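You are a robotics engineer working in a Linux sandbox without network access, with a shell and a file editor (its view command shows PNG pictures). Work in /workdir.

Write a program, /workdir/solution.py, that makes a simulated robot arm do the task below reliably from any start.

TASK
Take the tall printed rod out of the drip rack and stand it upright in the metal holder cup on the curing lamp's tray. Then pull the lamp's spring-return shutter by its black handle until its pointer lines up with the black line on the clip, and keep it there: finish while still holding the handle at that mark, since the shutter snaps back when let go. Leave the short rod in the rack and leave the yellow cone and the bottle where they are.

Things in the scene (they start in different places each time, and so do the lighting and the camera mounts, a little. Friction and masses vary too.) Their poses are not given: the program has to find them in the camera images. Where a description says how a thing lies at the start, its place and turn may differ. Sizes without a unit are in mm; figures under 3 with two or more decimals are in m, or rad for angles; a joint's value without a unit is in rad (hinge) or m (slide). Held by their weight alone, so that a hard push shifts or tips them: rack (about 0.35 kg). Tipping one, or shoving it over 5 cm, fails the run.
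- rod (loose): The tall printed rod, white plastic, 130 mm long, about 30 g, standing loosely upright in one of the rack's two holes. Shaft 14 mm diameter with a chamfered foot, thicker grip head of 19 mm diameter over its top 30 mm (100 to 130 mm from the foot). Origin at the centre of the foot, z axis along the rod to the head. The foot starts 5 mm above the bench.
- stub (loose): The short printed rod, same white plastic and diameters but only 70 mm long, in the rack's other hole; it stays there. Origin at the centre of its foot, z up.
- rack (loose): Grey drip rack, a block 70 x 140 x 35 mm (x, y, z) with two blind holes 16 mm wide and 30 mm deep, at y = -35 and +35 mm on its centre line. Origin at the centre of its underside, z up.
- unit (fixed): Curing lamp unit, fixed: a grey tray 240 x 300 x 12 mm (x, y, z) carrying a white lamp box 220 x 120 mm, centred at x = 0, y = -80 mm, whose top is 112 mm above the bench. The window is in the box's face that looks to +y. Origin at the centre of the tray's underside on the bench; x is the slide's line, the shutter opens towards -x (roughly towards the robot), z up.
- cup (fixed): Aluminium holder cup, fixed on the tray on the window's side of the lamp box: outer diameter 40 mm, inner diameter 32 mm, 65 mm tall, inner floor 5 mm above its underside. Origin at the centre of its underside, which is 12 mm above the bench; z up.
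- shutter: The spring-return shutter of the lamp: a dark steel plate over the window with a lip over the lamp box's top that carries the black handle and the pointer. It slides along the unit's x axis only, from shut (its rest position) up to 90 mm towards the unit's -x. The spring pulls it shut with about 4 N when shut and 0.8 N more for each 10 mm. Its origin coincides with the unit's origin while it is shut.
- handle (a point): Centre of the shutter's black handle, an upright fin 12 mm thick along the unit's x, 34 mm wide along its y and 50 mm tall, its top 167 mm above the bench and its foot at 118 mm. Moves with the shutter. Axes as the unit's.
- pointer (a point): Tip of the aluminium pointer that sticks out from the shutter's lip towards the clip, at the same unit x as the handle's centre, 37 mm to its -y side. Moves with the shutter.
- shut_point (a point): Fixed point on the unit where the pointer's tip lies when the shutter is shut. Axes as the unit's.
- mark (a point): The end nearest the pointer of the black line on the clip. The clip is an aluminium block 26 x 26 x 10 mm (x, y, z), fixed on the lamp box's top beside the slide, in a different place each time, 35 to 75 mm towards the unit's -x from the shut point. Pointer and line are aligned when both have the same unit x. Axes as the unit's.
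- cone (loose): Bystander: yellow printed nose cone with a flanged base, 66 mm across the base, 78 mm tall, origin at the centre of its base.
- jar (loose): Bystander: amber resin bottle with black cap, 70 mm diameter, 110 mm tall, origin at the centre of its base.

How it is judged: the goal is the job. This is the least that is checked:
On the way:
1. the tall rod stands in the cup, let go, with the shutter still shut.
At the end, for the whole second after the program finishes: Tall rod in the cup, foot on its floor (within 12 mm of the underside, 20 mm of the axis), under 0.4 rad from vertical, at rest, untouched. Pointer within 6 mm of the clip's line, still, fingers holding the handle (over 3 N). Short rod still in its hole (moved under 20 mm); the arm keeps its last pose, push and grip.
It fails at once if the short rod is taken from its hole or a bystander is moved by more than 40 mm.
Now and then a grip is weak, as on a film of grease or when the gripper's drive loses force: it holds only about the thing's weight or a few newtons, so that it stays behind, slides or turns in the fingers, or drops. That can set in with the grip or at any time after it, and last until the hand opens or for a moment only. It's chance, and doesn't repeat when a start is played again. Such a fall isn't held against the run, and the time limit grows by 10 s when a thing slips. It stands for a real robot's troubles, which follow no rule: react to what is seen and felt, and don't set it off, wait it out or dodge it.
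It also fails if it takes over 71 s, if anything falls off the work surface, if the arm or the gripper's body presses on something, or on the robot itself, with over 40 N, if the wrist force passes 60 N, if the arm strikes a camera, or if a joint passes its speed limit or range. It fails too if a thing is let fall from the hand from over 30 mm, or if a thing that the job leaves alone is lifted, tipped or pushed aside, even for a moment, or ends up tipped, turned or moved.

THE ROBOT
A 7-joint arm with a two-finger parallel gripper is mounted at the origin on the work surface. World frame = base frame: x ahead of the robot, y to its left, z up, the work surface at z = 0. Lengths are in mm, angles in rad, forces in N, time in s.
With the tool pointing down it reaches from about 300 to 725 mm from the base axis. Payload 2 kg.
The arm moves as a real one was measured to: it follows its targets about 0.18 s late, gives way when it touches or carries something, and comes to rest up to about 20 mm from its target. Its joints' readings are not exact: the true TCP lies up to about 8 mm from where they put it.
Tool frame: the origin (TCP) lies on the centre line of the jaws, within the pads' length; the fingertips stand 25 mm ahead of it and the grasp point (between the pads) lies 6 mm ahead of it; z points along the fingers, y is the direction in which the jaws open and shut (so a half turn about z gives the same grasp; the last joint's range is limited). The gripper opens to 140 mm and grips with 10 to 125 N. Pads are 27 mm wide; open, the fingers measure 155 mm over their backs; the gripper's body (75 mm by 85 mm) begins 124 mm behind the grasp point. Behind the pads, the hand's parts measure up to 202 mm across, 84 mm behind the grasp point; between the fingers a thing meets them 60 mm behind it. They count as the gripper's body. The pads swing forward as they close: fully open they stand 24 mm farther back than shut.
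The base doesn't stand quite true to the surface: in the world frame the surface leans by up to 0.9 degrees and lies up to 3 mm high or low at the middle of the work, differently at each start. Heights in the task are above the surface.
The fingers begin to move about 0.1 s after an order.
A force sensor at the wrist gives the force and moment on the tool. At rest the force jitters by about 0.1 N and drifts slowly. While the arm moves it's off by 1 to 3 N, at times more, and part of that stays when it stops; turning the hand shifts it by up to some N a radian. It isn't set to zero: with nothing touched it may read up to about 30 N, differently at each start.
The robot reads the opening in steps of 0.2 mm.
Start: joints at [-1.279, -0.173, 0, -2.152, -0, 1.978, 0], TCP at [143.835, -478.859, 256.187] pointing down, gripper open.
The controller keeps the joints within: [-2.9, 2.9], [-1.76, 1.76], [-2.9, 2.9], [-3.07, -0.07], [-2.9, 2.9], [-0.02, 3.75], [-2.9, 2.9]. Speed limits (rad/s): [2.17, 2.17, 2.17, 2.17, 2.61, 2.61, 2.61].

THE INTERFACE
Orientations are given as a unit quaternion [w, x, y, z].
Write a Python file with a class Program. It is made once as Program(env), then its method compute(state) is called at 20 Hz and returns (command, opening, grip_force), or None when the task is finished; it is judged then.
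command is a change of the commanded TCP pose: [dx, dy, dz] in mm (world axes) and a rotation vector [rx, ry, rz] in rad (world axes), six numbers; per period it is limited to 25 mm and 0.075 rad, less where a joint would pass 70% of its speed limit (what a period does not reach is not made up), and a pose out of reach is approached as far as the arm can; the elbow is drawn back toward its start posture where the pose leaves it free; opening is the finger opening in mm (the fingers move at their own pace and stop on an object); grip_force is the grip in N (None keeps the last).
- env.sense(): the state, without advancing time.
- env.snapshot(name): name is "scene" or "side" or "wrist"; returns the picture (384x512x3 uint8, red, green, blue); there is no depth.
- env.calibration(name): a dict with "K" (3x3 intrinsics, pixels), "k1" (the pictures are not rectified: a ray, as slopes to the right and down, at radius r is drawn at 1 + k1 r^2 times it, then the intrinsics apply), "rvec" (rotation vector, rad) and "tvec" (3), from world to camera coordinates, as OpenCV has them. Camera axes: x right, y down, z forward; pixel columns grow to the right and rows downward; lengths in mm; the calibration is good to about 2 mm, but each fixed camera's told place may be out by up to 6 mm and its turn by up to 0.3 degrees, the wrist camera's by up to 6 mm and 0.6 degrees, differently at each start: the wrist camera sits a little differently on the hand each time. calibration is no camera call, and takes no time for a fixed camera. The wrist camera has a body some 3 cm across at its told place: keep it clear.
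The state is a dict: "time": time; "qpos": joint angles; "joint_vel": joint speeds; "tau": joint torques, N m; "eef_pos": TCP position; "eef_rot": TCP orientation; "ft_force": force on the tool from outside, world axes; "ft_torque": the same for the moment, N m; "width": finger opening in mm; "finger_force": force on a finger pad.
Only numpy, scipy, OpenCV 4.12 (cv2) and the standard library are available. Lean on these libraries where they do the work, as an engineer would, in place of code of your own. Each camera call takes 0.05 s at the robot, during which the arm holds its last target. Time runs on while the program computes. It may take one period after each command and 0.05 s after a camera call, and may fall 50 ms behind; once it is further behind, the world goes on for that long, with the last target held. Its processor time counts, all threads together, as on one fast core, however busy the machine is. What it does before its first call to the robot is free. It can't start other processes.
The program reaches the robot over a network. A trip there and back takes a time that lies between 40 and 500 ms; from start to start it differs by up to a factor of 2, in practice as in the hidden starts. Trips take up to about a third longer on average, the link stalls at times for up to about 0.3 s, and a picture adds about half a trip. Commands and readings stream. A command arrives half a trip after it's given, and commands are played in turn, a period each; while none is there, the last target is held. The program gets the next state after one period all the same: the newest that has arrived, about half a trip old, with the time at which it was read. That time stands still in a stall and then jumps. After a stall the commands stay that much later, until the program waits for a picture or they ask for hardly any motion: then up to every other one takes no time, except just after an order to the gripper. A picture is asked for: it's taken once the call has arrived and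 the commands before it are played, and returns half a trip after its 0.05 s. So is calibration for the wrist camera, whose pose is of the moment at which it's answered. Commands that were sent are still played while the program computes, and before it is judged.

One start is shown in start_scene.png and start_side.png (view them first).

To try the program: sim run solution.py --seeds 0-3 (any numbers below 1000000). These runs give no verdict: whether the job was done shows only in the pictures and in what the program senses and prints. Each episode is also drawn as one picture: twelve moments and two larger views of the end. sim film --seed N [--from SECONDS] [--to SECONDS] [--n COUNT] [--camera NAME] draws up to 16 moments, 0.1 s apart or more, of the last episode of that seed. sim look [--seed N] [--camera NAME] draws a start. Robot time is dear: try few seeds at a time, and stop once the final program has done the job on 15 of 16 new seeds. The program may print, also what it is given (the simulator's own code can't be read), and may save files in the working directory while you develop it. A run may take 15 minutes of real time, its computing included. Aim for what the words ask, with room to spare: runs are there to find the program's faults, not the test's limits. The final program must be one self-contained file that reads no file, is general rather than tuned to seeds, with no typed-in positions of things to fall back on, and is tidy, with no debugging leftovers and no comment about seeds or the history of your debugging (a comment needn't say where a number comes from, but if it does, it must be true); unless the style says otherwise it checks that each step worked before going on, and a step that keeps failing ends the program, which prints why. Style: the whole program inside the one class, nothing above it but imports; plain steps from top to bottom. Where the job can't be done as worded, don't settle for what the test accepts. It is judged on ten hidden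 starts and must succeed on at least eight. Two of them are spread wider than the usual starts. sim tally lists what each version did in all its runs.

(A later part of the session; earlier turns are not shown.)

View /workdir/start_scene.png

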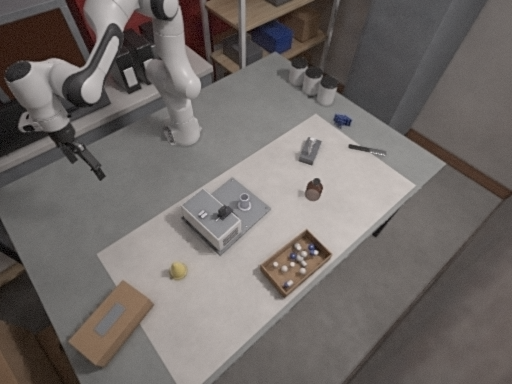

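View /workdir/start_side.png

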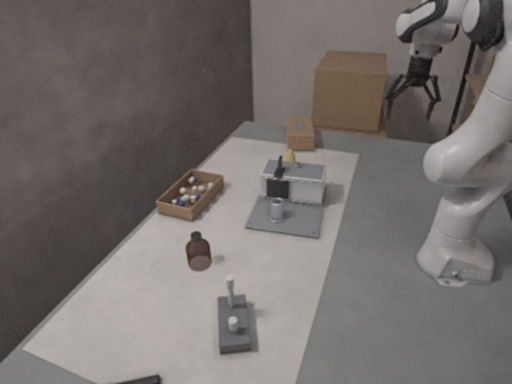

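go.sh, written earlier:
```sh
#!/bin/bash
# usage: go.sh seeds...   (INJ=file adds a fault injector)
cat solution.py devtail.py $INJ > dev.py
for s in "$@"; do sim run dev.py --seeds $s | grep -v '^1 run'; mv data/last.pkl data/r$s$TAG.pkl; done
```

```bash
cd /workdir && cat -n solution.py | sed -n 1,430p
```

```bash
cd /workdir && cat -n solution.py | sed -n 430,900p
```

```bash
cd /workdir && cat devtail.py go.sh show.py off2.py ends.py ed.py; ls data; sim tally
```

```text
     1	from itertools import product
     2	from types import SimpleNamespace
     3	
     4	import cv2
     5	import numpy as np
     6	from scipy.optimize import minimize
     7	from scipy.spatial.transform import Rotation
     8	
     9	
    10	class Program:
    11	    """Stands the tall rod in the lamp's cup, then holds the shutter at the clip's line.
    12	
    13	    The steps are generators that yield one command per period; job() lists them in order.
    14	    A thing's pose is (x, y, z, yaw); the hand's goal is (x, y, z, yaw, pitch), with pitch 0
    15	    pointing straight down. Things are found by fitting their edges to the pictures.
    16	    """
    17	
    18	    class Failed(Exception):
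    19	        """The job cannot go on; the message says why."""
    20	
    21	    class Mishap(Exception):
    22	        """A step went wrong and may be tried again."""
    23	
    24	    PERIOD = 0.05
    25	    TRIES = 4
    26	    UP = np.array([0.0, 0.0, 1.0])
    27	    WORKSPACE = np.array([500.0, 0.0, 0.0, 0.0])  # middle of the area that is searched
    28	    HANDLE_TOP = np.array([45.0, -55.0, 167.0])   # in the unit's frame, shutter shut
    29	    GRIP_DEPTH = 17.0                             # TCP below the top of the standing rod
    30	    TIP_CONTACT = np.array([0.0, 0.0, 20.0])      # where a lying rod is held, tool frame
    31	    TILT = np.pi / 4                              # pitch at which a lying rod is taken by its head
    32	    # Balls (x, y, z, radius; tool frame) around the slightly open fingers, and around hand, camera and wrist.
    33	    FINGER_BALLS = ((0, 22, 12, 13), (0, -22, 12, 13), (0, 28, -25, 16), (0, -28, -25, 16))
    34	    HAND_BALLS = ((0, 55, -80, 24), (0, -55, -80, 24), (0, 0, -150, 55), (-65, -6, -199, 28),
    35	                  (0, 0, -240, 60), (0, 0, -330, 95))
    36	
    37	    def __init__(self, env):
    38	        self.env = env
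    39	        self.opening, self.grip_force = 140.0, 40.0
    40	        self.held = None
    41	        self.trip = 0.5
    42	        self.steps = self.job()
    43	
    44	    def compute(self, state):
    45	        self.state = state
    46	        try:
    47	            return next(self.steps), self.opening, self.grip_force
    48	        except StopIteration:
    49	            return None
    50	        except self.Failed as reason:
    51	            self.say(f"stopped: {reason}")
    52	            return None
    53	
    54	    def say(self, text):
    55	        print(f"{self.state['time']:.1f} s: {text}")
    56	
    57	    # ---- The job
    58	
    59	    def job(self):
    60	        self.start_servo()
    61	        self.calibrate_wrist_camera()
    62	        yield from self.find_unit_and_cup()
    63	        yield from self.find_rack()
    64	        yield from self.put_rod_in_cup()
    65	        yield from self.hold_shutter_at_mark()
    66	
    67	    # ---- Step 1: look
    68	
    69	    def calibrate_wrist_camera(self):
    70	        """Corrects the camera's told place on the hand by where it sees the open fingertips."""
    71	        self.mount = self.camera(self.env.calibration("wrist"))
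    72	        self.mount.eye = self.hand().inv().apply(self.mount.eye - self.tcp())
    73	        self.mount.axes = self.hand().inv().apply(self.mount.axes)
    74	        view = self.look("wrist", hide_fingers=False)
    75	        view.eye, view.axes = self.mount.eye, self.mount.axes
    76	        pose, score = self.locate([view], self.fingertip_edges(), np.zeros(4), (12, 12, 9, 0.02), 1)
    77	        if score < 0.3:
    78	            raise self.Failed("the fingertips are not seen in the wrist picture")
    79	        back = Rotation.from_euler("z", -pose[3])
    80	        self.mount.eye = back.apply(self.mount.eye - pose[:3])
    81	        self.mount.axes = back.apply(self.mount.axes)
    82	
    83	    def find_unit_and_cup(self):
    84	        """Finds the unit roughly with the fixed cameras, then it and its cup from above."""
    85	        self.fixed_views = [self.look("scene"), self.look("side")]
    86	        rough, score = self.locate(self.fixed_views, self.unit_edges(), self.WORKSPACE, (250, 550, 0, 1.0), 4, gap=8)
    87	        if score < 0.12:
    88	            raise self.Failed("the lamp unit is not seen")
    89	        view = yield from self.look_from(self.place(rough, [10, -15, 490]), rough[3] + np.pi / 2)
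    90	        self.unit, score = self.locate([view], self.unit_edges(), rough, (45, 45, 20, 0.15), 2)
    91	        if score < 0.2:
    92	            raise self.Failed("the wrist camera does not see the lamp unit")
    93	        self.yaw = self.unit[3] + np.pi / 2  # jaws along the slide, camera on the clip's side
    94	        tray = self.part(self.unit, [0, 70, 12])
    95	        self.cup, score = self.locate([view], self.cup_edges(), tray, (100, 60, 0, 0), 1.5)
    96	        if score < 0.35:
    97	            raise self.Failed("the cup is not seen on the tray")
    98	
    99	    def find_rack(self):
   100	        """Visits the best dark blocks beside the unit until one has the two rods in it."""
   101	        for view in self.fixed_views:
   102	            self.blank(view, self.block(self.unit, (-120, -150, 0), (120, 150, 12)))
   103	            self.blank(view, self.block(self.unit, (-110, -140, 0), (110, -10, 167)))
   104	        for _ in range(self.TRIES):
   105	            self.rack, score = self.locate(self.fixed_views, self.rack_edges(), self.WORKSPACE,
   106	                                           (260, 650, 0, np.pi / 2), 5, gap=10)
   107	            if score < 0.25:
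   108	                break
   109	            for height in (415, 480):  # the hand's shadow falls elsewhere at the second
   110	                if (yield from self.rods_are_in_rack(height)):
   111	                    return
   112	            for view in self.fixed_views:
   113	                self.blank(view, self.block(self.rack, (-45, -80, 0), (45, 80, 40)))
   114	        raise self.Failed("the rack with its two rods is not seen")
   115	
   116	    def rods_are_in_rack(self, height):
   117	        """Looks down on the rack for two white discs; the larger is the tall rod's top."""
   118	        view = yield from self.look_from(np.r_[self.rack[:2], height] + 10 * self.heading(self.yaw), self.yaw)
   119	        search = SimpleNamespace(**{**vars(view), "shade": view.shade.copy()})
   120	        disc, rays = self.circle(9.5, 0, -1), []
   121	        for _ in range(2):
   122	            top, _ = self.locate([search], disc, self.part(self.rack, [0, 0, 105]), (40, 75, 0, 0), 1, gap=1.6)
   123	            self.blank(search, self.block(top, (-25, -25, 0), (25, 25, 0)))
   124	            rays.append((top[:3] - view.eye) / (top[2] - view.eye[2]))
   125	        fits = [[self.locate([view], disc, np.r_[view.eye + ray * (z - view.eye[2]), 0], (4, 4, 12, 0), 0.8)
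   126	                 for ray, z in zip(order, (135, 75))] for order in (rays, rays[::-1])]
   127	        (tall, tall_score), (short, short_score) = max(fits, key=lambda fit: fit[0][1] + fit[1][1])
   128	        apart = tall[:2] - short[:2]
   129	        if min(tall_score, short_score) < 0.2 or abs(np.hypot(*apart) - 70) > 14:
   130	            return False
   131	        self.rack = np.r_[(tall[:2] + short[:2]) / 2, 0, np.arctan2(-apart[0], apart[1])]
   132	        self.rod_top, self.rod_seen_from = tall[:3], view.eye
   133	        return True
   134	
   135	    # ---- Step 2: the rod
   136	
   137	    def put_rod_in_cup(self):
   138	        in_rack = True
   139	        for _ in range(self.TRIES):
   140	            try:
   141	                yield from self.take_rod_from_rack() if in_rack else self.take_fallen_rod()
   142	                yield from self.stand_rod_in_cup()
   143	            except self.Mishap as mishap:
   144	                self.say(mishap)
   145	            yield from self.let_go_and_rise()
   146	            if self.distance(self.rod_left_at, self.cup) < 50 and (yield from self.rod_is_in_cup()):
   147	                self.say("the rod stands in the cup")
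   148	                return
   149	            in_rack = in_rack and self.distance(self.rod_left_at, self.rod_top) < 50
   150	            in_rack = in_rack and (yield from self.rods_are_in_rack(self.rod_seen_from[2]))
   151	        raise self.Failed("the rod could not be stood in the cup")
   152	
   153	    def take_rod_from_rack(self):
   154	        self.rod_left_at = self.rod_top
   155	        self.opening = 70
   156	        # A second view from the same height gives the top's height; a third, from close by, centres the jaws.
   157	        yield from self.move(np.r_[self.rod_top[:2], self.goal[2]])
   158	        yield from self.settle(6)
   159	        top = self.crossing(*self.sight_rod_top(self.rod_top), self.rod_seen_from, self.rod_top)
   160	        if abs(top[2] - 135) > 25:
   161	            raise self.Mishap("the rod's top is not at the tall rod's height")
   162	        self.opening = 50
   163	        yield from self.move(top - self.GRIP_DEPTH * self.UP, speed=80)
   164	        yield from self.settle(7)
   165	        across = self.heading(self.yaw + np.pi / 2)
   166	        grip = top + across * ((self.sight_rod_top(top)[1] - top) @ across) - self.GRIP_DEPTH * self.UP
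   167	        self.opening = 36
   168	        yield from self.move(grip)
   169	        yield from self.settle((2.5, 1.0, 4))
   170	        self.foot = np.array([0, 0, 130 - self.GRIP_DEPTH])
   171	        self.upright = (self.yaw, 0)
   172	
   173	        # While the foot is still in the hole, a weak grip is answered by setting down and gripping anew.
   174	        for _ in range(self.TRIES):
   175	            yield from self.close_on("rod", 19, 40)
   176	            while self.goal[2] < grip[2] + 28 and self.grip_is_firm():
   177	                yield self.creep(28)
   178	            if self.grip_is_firm():
   179	                break
   180	            self.say("the grip on the rod is weak")
   181	            yield from self.move(grip, speed=20)
   182	            yield from self.settle(3)
   183	            yield from self.release(36)
   184	        else:
   185	            raise self.Failed("the grip on the rod stays weak")
   186	        while self.tcp()[2] < grip[2] + 28 and self.goal[2] < grip[2] + 60:
   187	            yield self.creep(32)
   188	        yield from self.move(grip + 130 * self.UP)
   189	        yield from self.wait(0.1)
   190	
   191	    def sight_rod_top(self, expected):
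   192	        """Returns the camera's place and where it sees the rod's top, taken at the expected height."""
   193	        view = self.look("wrist")
   194	        top, score = self.locate([view], self.circle(9.5, 0), np.r_[expected, 0], (7, 7, 0, 0), 0.8)
   195	        return view.eye, top[:3] if score > 0.3 else expected
   196	
   197	    def stand_rod_in_cup(self):
   198	        """Aims the foot, as seen in the hand, at the cup and lowers it to the floor by touch."""
   199	        yaw, pitch = self.upright
   200	        for nudge in (0, -8, 8, -16, 16):  # along the pads, the only way the rod can turn in the fingers
   201	            for _ in range(3):
   202	                foot = self.attitude(yaw, pitch).apply(self.foot)
   203	                yield from self.move(self.cup[:3] + 110 * self.UP - foot, yaw, pitch)
   204	                yield from self.settle(6)
   205	                miss = self.sight_foot_and_cup()
   206	                foot = self.attitude(yaw, pitch).apply(self.foot)
   207	                lean = np.arctan2(foot @ self.heading(yaw), -foot[2])
   208	                if abs(lean) > 0.09:
   209	                    pitch += lean
   210	                elif miss < 16:
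   211	                    break
   212	            foot = self.attitude(yaw, pitch).apply(self.foot)
   213	            yield from self.move(self.cup[:3] + 106 * self.UP - foot + nudge * self.heading(yaw), yaw, pitch)
   214	            yield from self.settle((3, 3, 8))
   215	            floor = self.cup[2] + 5 - foot[2]
   216	            yield from self.lower_to_touch(floor)
   217	            if self.tcp()[2] < floor + 45:
   218	                return
   219	            self.say("the rod's foot met the cup's rim")
   220	            yield from self.move(self.goal[:3] + 30 * self.UP)
   221	        raise self.Failed("the rod does not go into the cup")
   222	
   223	    def sight_foot_and_cup(self):
   224	        """Updates the cup's place and the foot's place in the hand; returns how far apart they are."""
   225	        view = self.look("wrist")
   226	        cup, score = self.locate([view], self.cup_edges(), self.cup, (20, 20, 0, 0), 1)
   227	        if score > 0.35:
   228	            self.cup = cup
   229	        expected = np.r_[self.tcp() + self.hand().apply(self.foot), self.goal[3]]
   230	        if self.upright[1] == 0:  # only from above is the foot seen against the cup's dark inside
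   231	            foot, score = self.locate([view], self.foot_edges(), expected, (18, 4, 0, 0), 0.8, gap=1.2)
   232	            if score > 0.25:
   233	                self.foot = self.hand().inv().apply(foot[:3] - self.tcp())
   234	        return self.distance(self.tcp() + self.hand().apply(self.foot), self.cup)
   235	
   236	    def rod_is_in_cup(self):
   237	        """Looks at a slant for the rod's top above the cup: as a clear disc, or sticking out past the cup."""
   238	        for eye in ([-90, 0, 420], [30, -80, 420], [-90, -60, 500]):  # one may put the rod in the hand's shadow
   239	            view = yield from self.look_from(self.place(self.cup, eye), self.yaw)
   240	            search = ([view], self.circle(9.5, 0, -1), self.part(self.cup, [0, 0, 133]), (34, 34, 0, 0), 0.8)
   241	            if self.locate(*search)[1] > 0.4:
   242	                return True
   243	            self.blank(view, self.place(self.cup, np.vstack([self.circle(36, 0), self.circle(26, 65)])[:, :3]))
   244	            if self.locate(*search)[1] > 0.2:
   245	                return True
   246	            self.opening = 100
   247	        return False
   248	
   249	    # ---- Step 3: the shutter
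   250	
   251	    def hold_shutter_at_mark(self):
   252	        for _ in range(self.TRIES):
   253	            try:
   254	                yield from self.grip_handle()
   255	                yield from self.pull_to_mark()
   256	                return
   257	            except self.Mishap as mishap:
   258	                self.say(mishap)
   259	            if self.held:  # lead the shutter back rather than let it snap
   260	                yield from self.slide_by((self.handle_top[:3] - self.tcp()) @ self.heading(self.unit[3]), 3)
   261	            yield from self.let_go_and_rise()
   262	        raise self.Failed("the shutter could not be held at the mark")
   263	
   264	    def grip_handle(self):
   265	        self.opening = 70
   266	        yield from self.move(self.place(self.unit, self.HANDLE_TOP) + 55 * self.UP, self.yaw, 0)
   267	        yield from self.settle(6)
   268	        view = self.look("wrist")
   269	        self.unit, _ = self.locate([view], self.panel_edges(), self.unit, (14, 14, 10, 0.04), 1)
   270	        expected = self.part(self.unit, self.HANDLE_TOP)
   271	        self.handle_top, score = self.locate([view], self.handle_edges(), expected, (10, 12, 0, 0), 0.8)
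   272	        if score < 0.2:
   273	            raise self.Mishap("the handle is not seen")
   274	        self.opening = 50
   275	        yield from self.move(self.handle_top[:3] - 8 * self.UP, self.unit[3] + np.pi / 2, speed=70)
   276	        self.opening = 32
   277	        yield from self.settle((3, 1.5, 4))
   278	        yield from self.close_on("handle", 12, 60)
   279	
   280	    def pull_to_mark(self):
   281	        for tolerance in (1.8, 1.8, 2, 2.5, 3):
   282	            gap = self.gap_to_mark()
   283	            if not self.grip_is_firm():
   284	                raise self.Mishap("the grip on the handle is weak")
   285	            if abs(gap) < tolerance:
   286	                self.say(f"holding the handle with the pointer {abs(gap):.1f} mm from the line")
   287	                return
   288	            yield from self.slide_by(gap, 0.8)
   289	        raise self.Mishap("the pointer does not come to rest at the line")
   290	
   291	    def gap_to_mark(self):
   292	        """The way from the pointer to the clip's line along the unit's x, both seen in one picture."""
   293	        view = self.look("wrist")
   294	        slide = self.heading(self.unit[3])
   295	        mid_range = self.part(self.handle_top, [-55, -52, -45])
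   296	        mark, score = self.locate([view], self.clip_edges(), mid_range, (32, 9, 0, 0), 0.8)
   297	        if score < 0.3:
   298	            raise self.Mishap("the clip's line is not seen")
   299	        between_jaws = self.part(mark, [(self.tcp() - mark[:3]) @ slide, 16, -1])
   300	        pointer, score = self.locate([view], self.pointer_edges(), between_jaws, (3, 0, 0, 0), 0.6)
   301	        if score < 0.3:  # too faint to see, but it is in line with the gripped handle
   302	            pointer = between_jaws
   303	        return (mark[:3] - pointer[:3]) @ slide
   304	
   305	    def slide_by(self, way, tolerance):
   306	        """Moves the gripped handle along its slide and lets it come to rest under a steady pull."""
   307	        slide = self.heading(self.unit[3])
   308	        self.gain[:3, :3] = np.outer(slide, slide)
   309	        yield from self.move(self.goal[:3] + slide * (way + (self.tcp() - self.goal[:3]) @ slide), speed=35)
   310	        yield from self.settle(tolerance, patience=3)
   311	        self.gain[:] = 0
   312	        yield from self.wait(0.2 + self.lag())
   313	
   314	    # ---- If the rod has fallen
   315	
   316	    def take_fallen_rod(self):
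   317	        """Takes the lying rod by its head with a tilted hand; tilting the other way then stands it up."""
   318	        rod = yield from self.find_fallen_rod()
   319	        obstacles = self.obstacles()
   320	        if not self.can_take_by_head(rod, obstacles):
   321	            rod = yield from self.lay_rod_in_the_open(rod, obstacles)
   322	        bearing = np.arctan2(self.cup[1], self.cup[0])
   323	        yaws = [yaw for yaw in bearing + np.linspace(-2, 2, 21)
   324	                if self.tilted_hand_fits(np.r_[self.cup[:3] + 130 * self.UP, yaw, -self.TILT], obstacles, 30)]
   325	        if not yaws:
   326	            raise self.Failed("the tilted hand cannot reach the cup")
   327	        yaw = self.unwound(rod[3], rod)
   328	        self.upright = (min(yaws, key=lambda other: abs(other - (yaw + self.yaw) / 2)), self.TILT - np.pi / 2)
   329	        yield from self.pick_lying_rod(rod, 48, yaw, self.TILT)
   330	        self.foot = self.TIP_CONTACT - 113 * self.attitude(yaw, self.TILT).inv().apply(self.heading(yaw))
   331	        yield from self.move(np.r_[self.goal[:2], 200], speed=150)
   332	
   333	    def find_fallen_rod(self):
   334	        """Searches from high above around where the rod was lost. Its pose has x from middle to head."""
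   335	        self.opening = 140
   336	        for shift in (-30, 170, -230):
   337	            spot = self.rod_left_at + shift * self.heading(self.yaw)
   338	            view = yield from self.look_from(np.r_[spot[:2], 540], self.yaw)
   339	            self.keep_thin_things(view)
   340	            for _ in range(2):
   341	                rough, score = self.locate([view], self.lying_rod_edges(), np.r_[view.eye[:2], 12, self.yaw],
   342	                                           (190, 280, 0, np.pi), 2.2)
   343	                if score < 0.22:
   344	                    break
   345	                rod = yield from self.sight_lying_rod(rough, self.yaw)
   346	                if rod is not None:
   347	                    return rod
   348	                self.blank(view, self.block(rough, (-90, -12, 0), (90, 12, 0)))
   349	        raise self.Failed("the rod has fallen and is not seen")
   350	
   351	    def sight_lying_rod(self, rough, yaw):
   352	        """Looks closely for the rod and tells its head from its foot; None if it is not there."""
   353	        self.opening = 140
   354	        view = yield from self.look_from(np.r_[rough[:2], 400], yaw)
   355	        self.keep_thin_things(view)
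   356	        z = self.unit[2] + 8.5 + 12 * self.on_tray(self.place(rough, [[-50, 0, 0], [50, 0, 0]])).mean()
   357	        fits = [self.locate([view], self.lying_rod_edges(), np.r_[rough[:2], z, rough[3] + turn],
   358	                            (45, 35, 0, 0.2), 1, gap=1.6) for turn in (0, np.pi)]
   359	        rod, score = max(fits, key=lambda fit: fit[1])
   360	        if score < 0.28:
   361	            return None
   362	        self.rod_left_at = rod[:3]
   363	        return rod
   364	
   365	    def can_take_by_head(self, rod, obstacles):
   366	        ground = self.on_tray(self.block(rod, (-65, -35, 0), (70, 35, 0)))
   367	        goal = self.grasp(rod, 48, self.unwound(rod[3], rod), self.TILT)
   368	        return ground.all() == ground.any() and self.tilted_hand_fits(goal, obstacles, 10)
   369	
   370	    def lay_rod_in_the_open(self, rod, obstacles):
   371	        """Moves the lying rod, gripped from straight above, to where it can be taken by its head."""
   372	        with_tray = np.vstack([obstacles, self.top_face(self.unit, (-120, -150), (120, 150), 12)])
   373	        grips = []
   374	        for station in (5, -15, 25, -35, 52, -55):
   375	            around = obstacles if self.on_tray(self.place(rod, [[station, 0, 0]]))[0] else with_tray
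   376	            grips.append((min(self.clearance(self.grasp(rod, station, rod[3], 0), around), 12), station))
   377	        room, station = max(grips, key=lambda grip: grip[0])
   378	        if room < -4 or not 290 < np.hypot(*rod[:2]) < 750:
   379	            raise self.Failed("the fallen rod lies where the fingers cannot take it")
   380	
   381	        plans = []
   382	        shifts = np.arange(-200, 201, 50)
   383	        for dx, dy, slant in product(shifts, shifts, (-1.7, -1.2, 1.2, 1.7)):
   384	            x, y = rod[:2] + [dx, dy]
   385	            spot = np.array([x, y, self.unit[2] + 8.5, np.arctan2(y, x) + slant])
   386	            along = self.place(spot, [[-60, 0, 0], [0, 0, 0], [60, 0, 0]])
   387	            if (400 < np.hypot(x, y) < 620 and np.linalg.norm((along[:, None] - with_tray)[..., :2], axis=2).min() > 55
   388	                    and self.can_take_by_head(spot, obstacles)):
   389	                for flip in (0, np.pi):
   390	                    start, end = self.unwound(rod[3] + flip, rod), self.unwound(spot[3] + flip, spot)
   391	                    turning = np.abs(np.diff([self.goal[3], start, end, spot[3], self.yaw])).sum()
   392	                    if abs(start - np.arctan2(rod[1], rod[0])) < 2.5:
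   393	                        plans.append((turning + np.hypot(dx, dy) / 200, start, end, spot))
   394	        if not plans:
   395	            raise self.Failed("there is no free place to lay the fallen rod")
   396	        _, start, end, spot = min(plans, key=lambda plan: plan[0])
   397	
   398	        yield from self.pick_lying_rod(rod, station, start, 0)
   399	        goal = self.grasp(spot, station, end, 0)
   400	        yield from self.move(np.r_[self.goal[:2], 165])
   401	        yield from self.move(np.r_[goal[:2], 165], end)
   402	        yield from self.move(goal[:3] + 25 * self.UP)
   403	        yield from self.wait(self.lag())
   404	        yield from self.lower_to_touch(goal[2])
   405	        yield from self.let_go_and_rise(190)
   406	        rod = yield from self.sight_lying_rod(spot, spot[3])
   407	        if rod is None:
   408	            raise self.Mishap("the rod has rolled away")
   409	        return rod
   410	
   411	    def pick_lying_rod(self, rod, station, yaw, pitch):
   412	        """Grips the rod at a station along it, after feeling for the surface with the fingertips."""
   413	        self.opening = 60
   414	        grip = self.grasp(rod, station, yaw, pitch)[:3]
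   415	        yield from self.move(np.r_[grip[:2], 190], yaw, pitch)
   416	        self.opening = 38
   417	        yield from self.move(grip + 42 * self.UP, speed=130)
   418	        yield from self.settle(6)
   419	        near, score = self.locate([self.look("wrist")], self.lying_rod_edges(), rod, (12, 14, 0, 0.1), 1, gap=1.6)
   420	        if score > 0.25:
   421	            grip = self.grasp(near, station, yaw, pitch)[:3]
   422	        yield from self.move(grip + 34 * self.UP)
   423	        yield from self.settle(4)
   424	        yield from self.lower_to_touch(grip[2] + 5)
   425	        yield from self.move(self.goal[:3] + 4 * self.UP)
   426	        yield from self.close_on("rod", 19, 60)
   427	        if not self.grip_is_firm():
   428	            raise self.Mishap("the grip on the fallen rod is weak")
   429	
   430	    def grasp(self, rod, station, yaw, pitch):
```

```text
   430	    def grasp(self, rod, station, yaw, pitch):
   431	        return np.r_[self.place(rod, [station, 0, 0]) - self.attitude(yaw, pitch).apply(self.TIP_CONTACT), yaw, pitch]
   432	
   433	    def tilted_hand_fits(self, goal, obstacles, room):
   434	        """Whether the goal is well inside the joints' ranges and the hand has this much room there."""
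   435	        wrist = goal[:3] - self.attitude(*goal[3:]).apply([0, 0, 326])
   436	        return (abs(goal[3] - np.arctan2(goal[1], goal[0])) < 2.2 and 400 < np.hypot(*wrist[:2]) < 700
   437	                and self.clearance(goal, obstacles) > room)
   438	
   439	    def obstacles(self):
   440	        """Points on top of what stands around: coloured things, taken as tall as the bottle, then the known ones."""
   441	        grid = np.stack(np.meshgrid(np.arange(150.0, 950, 8), np.arange(-500.0, 700, 8), [45.0]), -1)[:, :, 0]
   442	        coloured = np.min([self.sample(view, grid, self.warm_pixels(view)) > 0.5 for view in self.fixed_views], axis=0)
   443	        coloured = cv2.dilate(np.uint8(coloured), np.ones((3, 3))) > 0
   444	        return np.vstack([grid[coloured] + 65 * self.UP,
   445	                          self.top_face(self.unit, (-110, -140), (110, -12), 120),
   446	                          self.top_face(self.part(self.unit, self.HANDLE_TOP), (-6, -17), (6, 17), 0),
   447	                          self.top_face(self.cup, (-18, -18), (18, 18), 65),
   448	                          self.top_face(self.rack, (-35, -70), (35, 70), 35),
   449	                          self.top_face(self.rack, (-10, -45), (10, -25), 75)])
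   450	
   451	    def clearance(self, goal, obstacles):
   452	        balls = np.array(self.FINGER_BALLS + self.HAND_BALLS, float)
   453	        apart = (goal[:3] + self.attitude(*goal[3:]).apply(balls[:, :3]))[:, None] - obstacles
   454	        apart[..., 2] = np.maximum(apart[..., 2], 0)
   455	        return (np.linalg.norm(apart, axis=2).min(axis=1) - balls[:, 3]).min()
   456	
   457	    def on_tray(self, points):
   458	        local = self.place([0, 0, 0, -self.unit[3]], points - self.unit[:3])
   459	        return np.all(abs(local[:, :2]) < [120, 150], axis=1)
   460	
   461	    # ---- Gripper
   462	
   463	    def close_on(self, name, thickness, force):
   464	        """Closes gently. From then on tick() watches that the thing stays between the fingers."""
   465	        self.grip_force = force
   466	        while self.opening > thickness - 4:
   467	            self.opening -= 2
   468	            yield self.tick()
   469	        self.opening = 0
   470	        if name == "handle":  # the slide holds the hand now, so errors across it cannot be trimmed out
   471	            self.gain[:] = 0
   472	        closed_at = self.state["time"] + self.lag() + 0.05
   473	        while self.state["time"] < closed_at + (0 if self.grip_is_firm() else 0.4):
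   474	            yield self.tick()
   475	        self.held = name
   476	
   477	    def grip_is_firm(self):
   478	        return self.state["finger_force"] > 0.7 * self.grip_force and self.state["width"] > 5
   479	
   480	    def watch_grip(self):
   481	        if self.state["width"] < 5:
   482	            lost, self.held = self.held, None
   483	            raise self.Mishap(f"the {lost} is not between the fingers")
   484	        if self.held == "rod" and self.state["finger_force"] > 0.1:
   485	            self.rod_left_at = self.tcp()
   486	
   487	    def release(self, opening):
   488	        self.held, self.opening = None, opening
   489	        for _ in range(30):
   490	            yield self.tick()
   491	            if self.state["width"] > opening - 6:
   492	                return
   493	        raise self.Failed("the fingers do not open")
   494	
   495	    def let_go_and_rise(self, height=225):
   496	        yield from self.release(56 if self.goal[2] > 90 else 38)  # less where it was gripping on the bench
   497	        self.gain = np.eye(6)
   498	        yield from self.move(np.r_[self.goal[:2], max(self.goal[2], height)])
   499	        yield from self.wait(0.15)
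   500	
   501	    # ---- Motion
   502	
   503	    def tcp(self):
   504	        return np.array(self.state["eef_pos"])
   505	
   506	    def hand(self):
   507	        return Rotation.from_quat(self.state["eef_rot"], scalar_first=True)
   508	
   509	    def lag(self):
   510	        """Seconds from giving a command to reading its effect."""
   511	        return 0.25 + 1.2 * self.trip
   512	
   513	    def start_servo(self):
   514	        self.goal = np.r_[self.tcp(), self.hand().as_euler("xyz")[2], 0]
   515	        self.sent = (self.tcp(), self.hand())
   516	        self.trim = np.zeros(6)  # added to the goal to make up for friction and load
   517	        self.gain = np.eye(6)    # the directions in which the trim may change
   518	        self.trail = [(self.goal, self.trim)]
   519	        self.read_at = None
   520	        self.recent = [self.tcp()]
   521	
   522	    def tick(self):
   523	        """One period's command. The trim integrates the error that commands under way will not remove."""
   524	        if self.held:
   525	            self.watch_grip()
   526	        self.trail = self.trail[-round(self.lag() / self.PERIOD):]
   527	        due, due_trim = self.trail[0]
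   528	        if self.state["time"] != self.read_at:
   529	            self.read_at = self.state["time"]
   530	            error = np.r_[due[:3] - self.tcp(), (self.attitude(*due[3:]) * self.hand().inv()).as_rotvec()]
   531	            error -= self.trim - due_trim
   532	            # Being behind while moving is only lateness, which varies with the link.
   533	            self.recent = self.recent[-3:] + [self.tcp()]
   534	            moved = self.recent[-1] - self.recent[0]
   535	            error[:3] -= moved * (moved @ error[:3]) / (moved @ moved + 9)
   536	            mm = np.repeat([1, 1 / 300], 3)  # a millimetre, and the turn that counts as much
   537	            travel = np.linalg.norm((self.goal - due) / mm[:5])
   538	            change = 0.17 / (1 + (travel / 25) ** 2) * self.gain @ np.clip(error, -12 * mm, 12 * mm)
   539	            self.trim = np.clip(self.trim + change, -40 * mm, 40 * mm)
   540	        self.trail.append((self.goal, self.trim))
   541	        target = (self.goal[:3] + self.trim[:3], Rotation.from_rotvec(self.trim[3:]) * self.attitude(*self.goal[3:]))
   542	        command = np.r_[target[0] - self.sent[0], (target[1] * self.sent[1].inv()).as_rotvec()]
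   543	        self.sent = target
   544	        return command
   545	
   546	    def wait(self, seconds):
   547	        for _ in range(round(seconds / self.PERIOD)):
   548	            yield self.tick()
   549	
   550	    def move(self, point, yaw=None, pitch=None, speed=220):
   551	        """Takes the goal smoothly along a straight line, at no more than this mean speed."""
   552	        start = self.goal
   553	        change = np.r_[point, start[3] if yaw is None else yaw, start[4] if pitch is None else pitch] - start
   554	        length = np.linalg.norm(change[:3])
   555	        swing = np.arctan2(point[1], point[0]) - np.arctan2(start[1], start[0])
   556	        turn = np.hypot(max(abs(change[3]), 0.85 * abs(change[3] - swing)), 1.2 * change[4])
   557	        seconds = max(length / speed, np.sqrt(length / 180), turn / 0.9, self.PERIOD)
   558	        count = int(np.ceil(seconds / self.PERIOD))
   559	        for share in (1 - np.cos(np.linspace(0, np.pi, count + 1)[1:])) / 2:
   560	            self.goal = start + share * change
   561	            yield self.tick()
   562	
   563	    def creep(self, speed):
   564	        """One period's command for going straight up, or down at a negative speed."""
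   565	        self.goal = self.goal + [0, 0, speed * self.PERIOD, 0, 0]
   566	        return self.tick()
   567	
   568	    def settle(self, tolerance, patience=2.5):
   569	        """Waits until the hand is still and within the tolerance (tool axes) of its goal."""
   570	        yield from self.wait(self.lag() - 0.1)
   571	        for _ in range(self.TRIES):
   572	            for _ in range(round(patience / self.PERIOD)):
   573	                error = abs(self.hand().inv().apply(self.gain[:3, :3] @ (self.goal[:3] - self.tcp())))
   574	                if np.ptp(self.recent[1:] + [self.tcp()], axis=0).max() < 0.7 and np.all(error < tolerance):
   575	                    return
   576	                yield self.tick()
   577	            if np.all(error < np.add(tolerance, 4)):
   578	                return
   579	            if not self.held:  # the controller has cut some commands short: count anew from here
   580	                self.sent, self.trim = (self.tcp(), self.hand()), np.zeros(6)
   581	        raise self.Failed("the arm does not reach its goal")
   582	
   583	    def lower_to_touch(self, expected):
   584	        """Goes down until the tool is pushed back, or to a little below the expected TCP height."""
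   585	        self.gain[2, 2] = 0
   586	        at_rest = self.state["ft_force"][2]
   587	        while self.state["ft_force"][2] - at_rest < 3.5 and self.goal[2] > expected - 24:
   588	            yield self.creep(-45 if self.goal[2] > expected + 12 else -18)
   589	        self.goal = np.r_[self.goal[:2], self.tcp()[2] + 1, self.goal[3:]]
   590	        yield from self.wait(0.2)
   591	        self.gain[2, 2] = 1
   592	
   593	    # ---- Cameras
   594	
   595	    @staticmethod
   596	    def camera(calibration):
   597	        axes = Rotation.from_rotvec(np.ravel(calibration["rvec"])).as_matrix()
   598	        return SimpleNamespace(K=np.array(calibration["K"]), k1=calibration["k1"], axes=axes,
   599	                               eye=-axes.T @ np.ravel(calibration["tvec"]))
   600	
   601	    def look(self, name, hide_fingers=True):
   602	        """A view: the camera, its picture and its shade (log brightness, NaN where it is to be ignored)."""
   603	        asked = self.env.sense()["time"]
   604	        picture = self.env.snapshot(name)
   605	        self.state = self.env.sense()
   606	        self.trip = min(self.trip, max((self.state["time"] - asked - 0.05) / 1.5, 0.04))
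   607	        grey = cv2.cvtColor(picture, cv2.COLOR_RGB2GRAY).astype(np.float32)
   608	        shade = np.log(cv2.GaussianBlur(grey, (0, 0), 0.7) + 10)
   609	        if name != "wrist":
   610	            saturation = cv2.cvtColor(cv2.blur(picture, (3, 3)), cv2.COLOR_RGB2HSV)[..., 1]
   611	            shade[saturation > 75] = np.nan
   612	            return SimpleNamespace(**vars(self.camera(self.env.calibration(name))), picture=picture, shade=shade)
   613	        if hide_fingers:
   614	            half = self.state["width"] / 2 - 2
   615	            tip = 25 - 24 * (half / 70) ** 2
   616	            (left, top), (right, _) = self.project(self.mount, [[-16, half, tip], [-16, -half, tip]]).astype(int)
   617	            shade[top:, :left] = shade[top:, right:] = shade[top + 90:] = np.nan
   618	        return SimpleNamespace(K=self.mount.K, k1=self.mount.k1, axes=self.hand().apply(self.mount.axes),
   619	                               eye=self.tcp() + self.hand().apply(self.mount.eye), picture=picture, shade=shade)
   620	
   621	    def look_from(self, eye, yaw):
   622	        """Brings the wrist camera as near to a point as the arm easily reaches and returns its view."""
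   623	        point = eye - self.attitude(yaw, 0).apply(self.mount.eye)
   624	        radius = np.hypot(*point[:2])
   625	        point[:2] *= np.clip(radius, 320, 700) / radius
   626	        yield from self.move(point, yaw, 0)
   627	        yield from self.settle(15)
   628	        return self.look("wrist")
   629	
   630	    @staticmethod
   631	    def project(view, points):
   632	        rays = (points - view.eye) @ view.axes.T
   633	        x, y = rays[..., 0] / rays[..., 2], rays[..., 1] / rays[..., 2]
   634	        stretch = 1 + view.k1 * np.minimum(x * x + y * y, 2)
   635	        return np.stack([view.K[0, 0] * x * stretch + view.K[0, 2],
   636	                         view.K[1, 1] * y * stretch + view.K[1, 2]], -1).astype(np.float32)
   637	
   638	    def sample(self, view, points, image):
   639	        return cv2.remap(image, self.project(view, points), None, cv2.INTER_LINEAR, borderValue=np.nan)
   640	
   641	    def blank(self, view, points):
   642	        """Has the view ignore the outline of these points."""
   643	        hull = cv2.convexHull(self.project(view, points).astype(np.int32))
   644	        cv2.fillConvexPoly(view.shade, hull, np.nan)
   645	
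   646	    @staticmethod
   647	    def warm_pixels(view):
   648	        """1 on amber, yellow and brown things, else 0."""
   649	        red, _, blue = cv2.split(cv2.blur(view.picture, (3, 3)).astype(np.float32) + 10)
   650	        warmth = np.log(red / blue)
   651	        return np.float32(warmth > np.median(warmth) + 0.1)
   652	
   653	    def keep_thin_things(self, view):
   654	        """Takes broad areas, coloured things, the lamp box and the rack out of a view's shade."""
   655	        grey = cv2.cvtColor(view.picture, cv2.COLOR_RGB2GRAY)
   656	        view.shade -= np.log(cv2.medianBlur(grey, 41).astype(np.float32) + 10)
   657	        view.shade[cv2.dilate(self.warm_pixels(view), np.ones((5, 5))) > 0] = np.nan
   658	        self.blank(view, self.block(self.unit, (-120, -150, 0), (120, -8, 120)))
   659	        self.blank(view, self.block(self.rack, (-37, -72, 0), (37, 72, 35)))
   660	
   661	    # ---- Fitting edges to views
   662	
   663	    def locate(self, views, edges, guess, reach, step, gap=None):
   664	        """The pose within reach (x, y, z, yaw; its own axes) of the guess where the edges fit best, and its score.
   665	
   666	        An edge point scores up to 1 by the contrast between the places a gap to either side of it.
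   667	        """
   668	        gap = gap or step
   669	        reach = np.array(reach, float)
   670	        steps = step * np.array([1, 1, 2, 1.5 / np.linalg.norm(edges[:, :2], axis=1).max()])
   671	        offset = self.sweep(views, edges, guess, reach, steps, gap)
   672	        free = reach > 0
   673	
   674	        def mismatch(values, width):
   675	            offset[free] = values * steps[free]
   676	            pairs = np.stack([edges[:, :3] + s * width * edges[:, 3:6] for s in (1, -1)])
   677	            points = self.place(guess, self.place(offset, pairs))
   678	            total = 0
   679	            for view in views:
   680	                contrast = cv2.patchNaNs(np.subtract(*self.sample(view, points, view.shade)), 0)
   681	                shown = edges[:, 7] * np.sum((view.eye - points[0]) * (points[0] - points[1]), 1) >= 0
   682	                total += np.where(edges[:, 6], self.vote(contrast, True), self.vote(contrast, False))[shown].mean()
   683	            return -total / len(views)
   684	
   685	        values, limits = offset[free] / steps[free], reach[free] / steps[free]
   686	        for width in (gap, 0.7 * gap):
   687	            simplex = np.vstack([values, values - 0.7 * np.diag(np.where(values > 0, 1, -1))])
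   688	            best = minimize(mismatch, np.clip(values, -limits, limits), (width,), "Nelder-Mead",
   689	                            bounds=list(zip(-limits, limits)),
   690	                            options=dict(initial_simplex=simplex, xatol=0.05, fatol=1e-3, maxfev=160))
   691	            values = best.x
   692	        offset[free] = values * steps[free]
   693	        return np.r_[self.place(guess, offset[:3]), guess[3] + offset[3]], -best.fun
   694	
   695	    def sweep(self, views, edges, guess, reach, steps, gap):
   696	        """Tries every x, y and yaw on a grid, in views rectified to the edges' heights; returns the best offset."""
   697	        step = steps[0]
   698	        nx, ny, _, turns = (reach / steps).astype(int)
   699	        pairs = np.stack([edges[:, :3] + s * gap * edges[:, 3:6] for s in (1, -1)], 1)
   700	        pad = int(np.linalg.norm(pairs[..., :2], axis=2).max() / step) + 1
   701	        x, y = np.mgrid[-nx - pad:nx + pad + 1, -ny - pad:ny + pad + 1] * step
   702	        flat = self.place(guess, np.stack([x, y, 0 * x], -1))
   703	        planes = {z: [self.sample(view, flat + z * self.UP, view.shade) for view in views] for z in set(edges[:, 2])}
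   704	        to_eyes = [[np.float32(view.eye[k] - flat[pad:-pad, pad:-pad, k]) for k in (0, 1)] for view in views]
   705	        best, offset = -np.inf, None
   706	        for yaw in np.arange(-turns, turns + 1) * steps[3]:
   707	            cells = np.rint(self.place([0, 0, 0, yaw], pairs)[..., :2] / step).astype(int) + pad
   708	            normals = self.place([0, 0, 0, guess[3] + yaw], edges[:, 3:6])
   709	            votes = np.zeros((2 * nx + 1, 2 * ny + 1), np.float32)
   710	            for pair, normal, edge in zip(cells.tolist(), normals.tolist(), edges):
   711	                bright, dark = (np.s_[i:i + 2 * nx + 1, j:j + 2 * ny + 1] for i, j in pair)
   712	                for plane, (ex, ey) in zip(planes[edge[2]], to_eyes):
   713	                    contrast = cv2.patchNaNs(plane[bright] - plane[dark], 0)
   714	                    if edge[7]:
   715	                        contrast *= (ex * normal[0] + ey * normal[1] > float(edge[:3] @ edge[3:6])) == (edge[7] > 0)
   716	                    votes += self.vote(contrast, edge[6])
   717	            if votes.max() > best:
   718	                i, j = np.unravel_index(votes.argmax(), votes.shape)
   719	                best, offset = votes.max(), np.array([(i - nx) * step, (j - ny) * step, 0, yaw])
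   720	        return offset
   721	
   722	    @staticmethod
   723	    def vote(contrast, signed):
   724	        size = abs(contrast)
   725	        return contrast / (size + 0.15) if signed else size / (size + 0.06)
   726	
   727	    # ---- The things' edges
   728	    # A row is a point (3), the direction to its brighter side (3), whether that side is known (1), and whether
   729	    # it counts only from cameras on that side (+1), only from those on the other side (-1), or from all (0).
   730	
   731	    @staticmethod
   732	    def line(start, end, brighter, count, signed=True):
   733	        return np.c_[np.linspace(start, end, count), np.tile([*brighter, signed, 0], (count, 1))]
   734	
   735	    @staticmethod
   736	    def circle(radius, z, brighter=0):
   737	        """Brighter outside (+1), inside (-1) or on either side (0)."""
   738	        angles = np.linspace(0, 2 * np.pi, 32, endpoint=False)
   739	        out = np.c_[np.cos(angles), np.sin(angles), 0 * angles]
   740	        return np.c_[radius * out + [0, 0, z], out * (brighter or 1), np.full(32, brighter != 0), 0 * angles]
   741	
   742	    def rectangle(self, a, b, z, count, y=0):
   743	        """A dark rectangle with half sides a and b."""
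   744	        return np.vstack([edge for s in (1, -1) for edge in (
   745	            self.line([-0.8 * a, y + s * b, z], [0.8 * a, y + s * b, z], [0, s, 0], count),
   746	            self.line([s * a, y - 0.8 * b, z], [s * a, y + 0.8 * b, z], [s, 0, 0], count))])
   747	
   748	    def fingertip_edges(self):
   749	        return np.vstack([edge for s in (1, -1) for edge in (
   750	            self.line([-10, 70 * s, -2], [11, 70 * s, -2], [0, -s, 0], 8),
   751	            self.line([13.3, 70 * s, -4], [13.3, 70 * s, -28], [1, 0, 0], 6),
   752	            self.line([-12, 71 * s, -2], [-12, 75 * s, -2], [-1, 0, 0], 4))])
   753	
   754	    def panel_edges(self):
   755	        """The grey panel in the white top of the lamp box."""
   756	        return self.rectangle(105, 55, 112, 10, y=-80)
   757	
   758	    def unit_edges(self):
   759	        return np.vstack([self.panel_edges(), self.line([-105, 150, 12], [105, 150, 12], [0, 1, 0], 10)]
   760	                         + [self.line([120 * s, 20, 12], [120 * s, 140, 12], [s, 0, 0], 7) for s in (1, -1)])
   761	
   762	    def rack_edges(self):
   763	        """The block's outline: its foot on the near sides and its top on the far sides."""
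   764	        foot, top = self.rectangle(35, 70, 0, 5), self.rectangle(35, 70, 35, 5)
   765	        foot[:, 7], top[:, 7] = 1, -1
   766	        return np.vstack([foot, top])
   767	
   768	    def cup_edges(self):
   769	        """The rim, outside and inside, and the flange."""
   770	        return np.vstack([self.circle(20, 65), self.circle(16, 65), self.circle(29, 3)])
   771	
   772	    def foot_edges(self):
   773	        """The lower end of the upright rod, as seen from above and from -x."""
   774	        rim = self.circle(7, 2, -1)
   775	        sides = [self.line([0, 7 * s, 4], [0, 7 * s, 40], [0, -s, 0], 8) for s in (1, -1)]
   776	        return np.vstack([rim[rim[:, 0] < -1]] * 2 + sides)
   777	
   778	    def lying_rod_edges(self):
   779	        return np.vstack([edge for s in (1, -1) for edge in (
   780	            self.line([-61, 6 * s, 0], [31, 6 * s, 0], [0, -s, 0], 18),
   781	            self.line([38, 8.5 * s, 0], [62, 8.5 * s, 0], [0, -s, 0], 8),
   782	            self.line([64.5 * s, -4, 0], [64.5 * s, 4, 0], [-s, 0, 0], 4))])
   783	
   784	    def handle_edges(self):
   785	        """The handle's top and the dark lip on which it stands."""
   786	        return np.vstack([edge for s in (1, -1) for edge in (
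   787	            self.line([6 * s, -14, 0], [6 * s, 14, 0], [s, 0, 0], 6, signed=False),
   788	            self.line([15 * s, -14, -49], [15 * s, 22, -49], [s, 0, 0], 10),
   789	            self.line([6 * s, -18, -49], [13 * s, -18, -49], [0, -1, 0], 4))])
   790	
   791	    def clip_edges(self):
   792	        """The black line and the outline of the clip's top."""
   793	        return np.vstack([edge for s in (1, -1) for edge in (
   794	            self.line([1.7 * s, -11, 0], [1.7 * s, 11, 0], [s, 0, 0], 16),
   795	            self.line([13 * s, -11, 0], [13 * s, 11, 0], [s, 0, 0], 4, signed=False),
   796	            self.line([-11, 13 * s, 0], [11, 13 * s, 0], [0, s, 0], 4, signed=False))])
   797	
   798	    def pointer_edges(self):
   799	        return np.vstack([self.line([2 * s, 2, 0], [2 * s, 14, 0], [-s, 0, 0], 12) for s in (1, -1)])
   800	
   801	    # ---- Geometry
   802	
   803	    @staticmethod
   804	    def attitude(yaw, pitch):
   805	        return Rotation.from_euler("xyz", [np.pi, pitch, yaw])
   806	
   807	    @staticmethod
   808	    def heading(yaw):
   809	        return np.array([np.cos(yaw), np.sin(yaw), 0])
   810	
   811	    @staticmethod
   812	    def unwound(yaw, point):
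   813	        """The same yaw, counted so that the last joint turns least with the hand at this point."""
   814	        bearing = np.arctan2(point[1], point[0])
   815	        return bearing + (yaw - bearing + np.pi) % (2 * np.pi) - np.pi
   816	
   817	    @staticmethod
   818	    def distance(a, b):
   819	        """Horizontal distance."""
   820	        return np.hypot(a[0] - b[0], a[1] - b[1])
   821	
   822	    @staticmethod
   823	    def place(pose, points):
   824	        """Points of a thing at this pose, in the world."""
   825	        c, s = np.cos(pose[3]), np.sin(pose[3])
   826	        return np.asarray(points) @ np.array([[c, s, 0], [-s, c, 0], [0, 0, 1]]) + pose[:3]
   827	
   828	    def part(self, pose, point):
   829	        return np.r_[self.place(pose, point), pose[3]]
   830	
   831	    def block(self, pose, low, high):
   832	        """The corners of a block."""
   833	        return self.place(pose, list(product(*zip(low, high))))
   834	
   835	    def top_face(self, pose, low, high, z):
   836	        """Points spread over a level rectangle."""
   837	        xs, ys = (np.linspace(a, b, (b - a) // 12 + 2) for a, b in zip(low, high))
   838	        return self.place(pose, list(product(xs, ys, [z])))
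   839	
   840	    @staticmethod
   841	    def crossing(eye, point, other_eye, other_point):
   842	        """The point on one line of sight that is nearest to another."""
   843	        shares = np.linalg.lstsq(np.c_[point - eye, other_eye - other_point], other_eye - eye, rcond=None)[0]
   844	        return eye + shares[0] * (point - eye)
```

```text


import pickle, sys, time
Base = Program
class Program(Base):
    def __init__(s, env):
        s.L = dict(log=[], looks=[], fits=[], ev=[]); np.set_printoptions(precision=2, suppress=True, linewidth=200)
        s.where = ''
        super().__init__(env)
    def stack(s):
        g, out = s.steps, []
        while g is not None and hasattr(g, 'gi_code'):
            out.append(g.gi_code.co_name); g = g.gi_yieldfrom
        return '/'.join(out[1:])
    def inject(s, r): return r
    def compute(s, st):
        try: r = super().compute(st)
        except Exception:
            import traceback; print(traceback.format_exc()); r = None
        s.where = s.stack()
        if r is not None: r = s.inject(r)
        s.L['log'].append((st, s.goal[:3].copy(), s.attitude(*s.goal[3:]).as_quat(), s.trim.copy(), s.opening, s.where))
        if r is None or len(s.L['log']) % 40 == 0:
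            pickle.dump(s.L, open('data/last.pkl', 'wb'))
        return r
    def look(s, name, *a, **k):
        env = s.env; got = []
        class E:
            def snapshot(_, n): got.append(env.snapshot(n)); return got[-1]
            def __getattr__(_, n): return getattr(env, n)
        s.env = E(); v = super().look(name, *a, **k); s.env = env
        v.idx = len(s.L['looks'])
        s.L['looks'].append(dict(name=name, rgb=got[-1], K=v.K, k1=v.k1, axes=v.axes, eye=v.eye, st=s.state, by=sys._getframe(1).f_code.co_name, mount=dict(vars(s.mount))))
        return v
    def locate(s, views, e, g, *a, **k):
        r = super().locate(views, e, g, *a, **k)
        by = sys._getframe(1).f_code.co_name
        s.L['fits'].append(dict(t=s.state['time'], by=by, guess=np.array(g), pose=r[0].copy(), score=r[1], uv=[(v.idx, s.project(v, s.place(r[0], e[:, :3]))) for v in views]))
        return r
    def release(s, opening):
        if s.held == 'rod': s.look('wrist')
        yield from super().release(opening)
#!/bin/bash
# usage: go.sh seeds...   (INJ=file adds a fault injector)
cat solution.py devtail.py $INJ > dev.py
for s in "$@"; do sim run dev.py --seeds $s | grep -v '^1 run'; mv data/last.pkl data/r$s$TAG.pkl; done
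from lib import *
import sys
ims=[]
for s in sys.argv[1:]:
    L=pickle.load(open(f'data/r{s}.pkl','rb'))
    I=[cv2.resize(l['rgb'][...,::-1],None,fx=2,fy=2,interpolation=cv2.INTER_CUBIC) for l in L['looks']]
    for f in L['fits']:
        print('%.1f'%f['t'],f['by'],f['pose'],f['pose']-f['guess'],'%.2f'%f['score'])
        for i,uv in f['uv']:
            for u in uv: cv2.circle(I[i],tuple(np.rint(u*2+.5).astype(int).tolist()),1,(0,0,255),-1)
    for im,l in list(zip(I,L['looks']))[3:]:
        im=im[60:560,262:762].copy() if l['name']=='wrist' else cv2.resize(im,(500,375)); cv2.putText(im,'%s %.1f %s'%(s,l['st']['time'],l['by']),(5,15),0,.5,(255,0,0),1); ims.append(im)
cv2.imwrite('m.png',mont(ims,4))
from lib import *
import time,sys
from types import SimpleNamespace as NS
from solution import Program
cv2.setNumThreads(1)
class Env:
    def snapshot(s,n): return s.l['rgb']
    def sense(s): return s.l['st']
ims=[]
for sd in ('4d','9d','6d'):
    L=pickle.load(open(f'data/r{sd}.pkl','rb')); e=Env(); p=Program(e); p.mount=NS(**L['looks'][-1]['mount'])
    p.unit=L['fits'][2]['pose']; p.cup=L['fits'][3]['pose']; p.rack=L['fits'][4]['pose']; p.yaw=p.unit[3]+np.pi/2
    p.fixed_views=[NS(**l,picture=l['rgb']) for l in L['looks'][1:3]]
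    e.l=L['looks'][-2]; v=p.look('wrist'); t=time.process_time(); p.keep_thin_things(v)
    rough,sc_=p.locate([v],p.lying_rod_edges()[::2],np.r_[v.eye[:2],12,p.yaw],(170,260,0,np.pi/2),2.5); print(sd,rough,sc_,time.process_time()-t)
    def draw(v,pose):
        im=cv2.cvtColor(np.uint8(np.clip(np.nan_to_num(v.shade,nan=-1)*300+128,0,255)),cv2.COLOR_GRAY2BGR); im=cv2.resize(im,None,fx=2,fy=2)
        for u in p.project(v,p.place(pose,p.lying_rod_edges()[:,:3])): cv2.circle(im,tuple(np.rint(u*2+.5).astype(int).tolist()),1,(0,0,255),-1)
        ims.append(im[:600,150:850])
    draw(v,rough)
    p.blank(v,p.block(rough,(-70,-15,0),(70,15,0))); print(' 2nd',p.locate([v],p.lying_rod_edges()[::2],np.r_[v.eye[:2],12,p.yaw],(170,260,0,np.pi/2),2.5))
    for k in (-2,-1):
      e.l=L['looks'][k]; v=p.look('wrist'); rod,sc_=p.fit_lying_rod(v,rough); print(' ',rod,sc_,'flipped',p.locate([v],p.lying_rod_edges(),rod+[0,0,0,np.pi],(24,18,0,.15),1,gap=1.6)[1])
    draw(v,rod)
    p.goal=np.r_[p.tcp(),p.yaw,0]
    for turn in np.arange(0,6.2,.8):
      t=time.process_time()
      try: p.say=lambda x:print('   ',x.replace('np.float64','')[:200],end=''); p.plan_pick_up(rod+[0,0,0,turn])
      except p.Failed as f: print(f,end='')
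      print(' %.2f'%(time.process_time()-t))
    im=np.zeros((600,500,3),np.uint8)
    for o in p.obstacles(): cv2.circle(im,(int(500-o[0]/2),int(o[1]/2+250)),2,(255,int(o[2]),0),-1)
    ims.append(im)
cv2.imwrite('m.png',mont(ims,3))
import glob,cv2,sys
from mont import mont
ims=[]
for s in range(int(sys.argv[1]),int(sys.argv[2])+1):
    i=cv2.imread(sorted(glob.glob(f'pics/film_*_{s}.png'))[-1])[675:]; cv2.putText(i,str(s),(5,50),0,1,(0,0,255),2); ims.append(cv2.resize(i,None,fx=.82,fy=.82,interpolation=cv2.INTER_AREA))
cv2.imwrite('m.png',mont(ims,2))
s=open('solution.py').read()
def rep(a,b):
    global s
    assert s.count(a)==1,(s.count(a),a)
    s=s.replace(a,b)
def fn(name,new):
    global s
    import re
    i=s.index(f"    def {name}("); m=re.search(r"\n    (def |@static|# ----)",s[i:]); j=i+m.start()+1 if m else len(s)
    s=s[:i]+(new.strip('\n')+"\n\n" if new else '')+s[j:]
def save(): open('solution.py','w').write(s.rstrip()+"\n")
p1_352687.pkl
p1_371720.pkl
r0old.pkl
r1.pkl
r10.pkl
r101.pkl
r106.pkl
r11d.pkl
r12.pkl
r12w.pkl
r14w.pkl
r16.pkl
r19.pkl
r2.pkl
r3.pkl
r4d.pkl
r6.pkl
r6d.pkl
r7d.pkl
r8.pkl
r9d.pkl
s0.pkl
s1.pkl
s10.pkl
s11.pkl
s12.pkl
s13.pkl
s14.pkl
s15.pkl
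s16.pkl
s17.pkl
s18.pkl
s19.pkl
s2.pkl
s3.pkl
s4.pkl
s5.pkl
s6.pkl
s7.pkl
s8.pkl
s9.pkl
versions 1-7: 29 runs
version 8, dev.py: 4 runs, on seeds 2-3,12,16; peak wrist force 11 N, highest fall 0 mm, largest shift of a thing to be left alone 7 mm
version 9, dev.py: 1 runs, on seeds 16; peak wrist force 8 N, highest fall 0 mm, largest shift of a thing to be left alone 5 mm
version 10, dev.py: 3 runs, on seeds 4,6,9; peak wrist force 3 N, highest fall 106 mm, largest shift of a thing to be left alone 8 mm
version 11, dev.py: 1 runs, on seeds 4; peak wrist force 8 N, highest fall 0 mm, largest shift of a thing to be left alone 7 mm
version 12, dev.py: 1 runs, on seeds 4; peak wrist force 8 N, highest fall 94 mm, largest shift of a thing to be left alone 7 mm
version 13, dev.py: 1 runs, on seeds 12; peak wrist force 10 N, highest fall 0 mm, largest shift of a thing to be left alone 2 mm
version 14, dev.py: 2 runs, on seeds 7,9; peak wrist force 6 N, highest fall 106 mm, largest shift of a thing to be left alone 6 mm
version 15, dev.py: 1 runs, on seeds 14; peak wrist force 9 N, highest fall 0 mm, largest shift of a thing to be left alone 1 mm
version 16, dev.py: 2 runs, on seeds 9,11; peak wrist force 8 N, highest fall 95 mm, largest shift of a thing to be left alone 6 mm
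version 17, dev.py: 4 runs, on seeds 6,8,10,19; peak wrist force 10 N, highest fall 0 mm, largest shift of a thing to be left alone 9 mm
version 18, solution.py as it stands: 8 runs, on seeds 100-107; peak wrist force 12 N, highest fall 0 mm, largest shift of a thing to be left alone 8 mm
version 19, dev.py: 2 runs, on seeds 101,106; peak wrist force 10 N, highest fall 0 mm, largest shift of a thing to be left alone 4 mm
```

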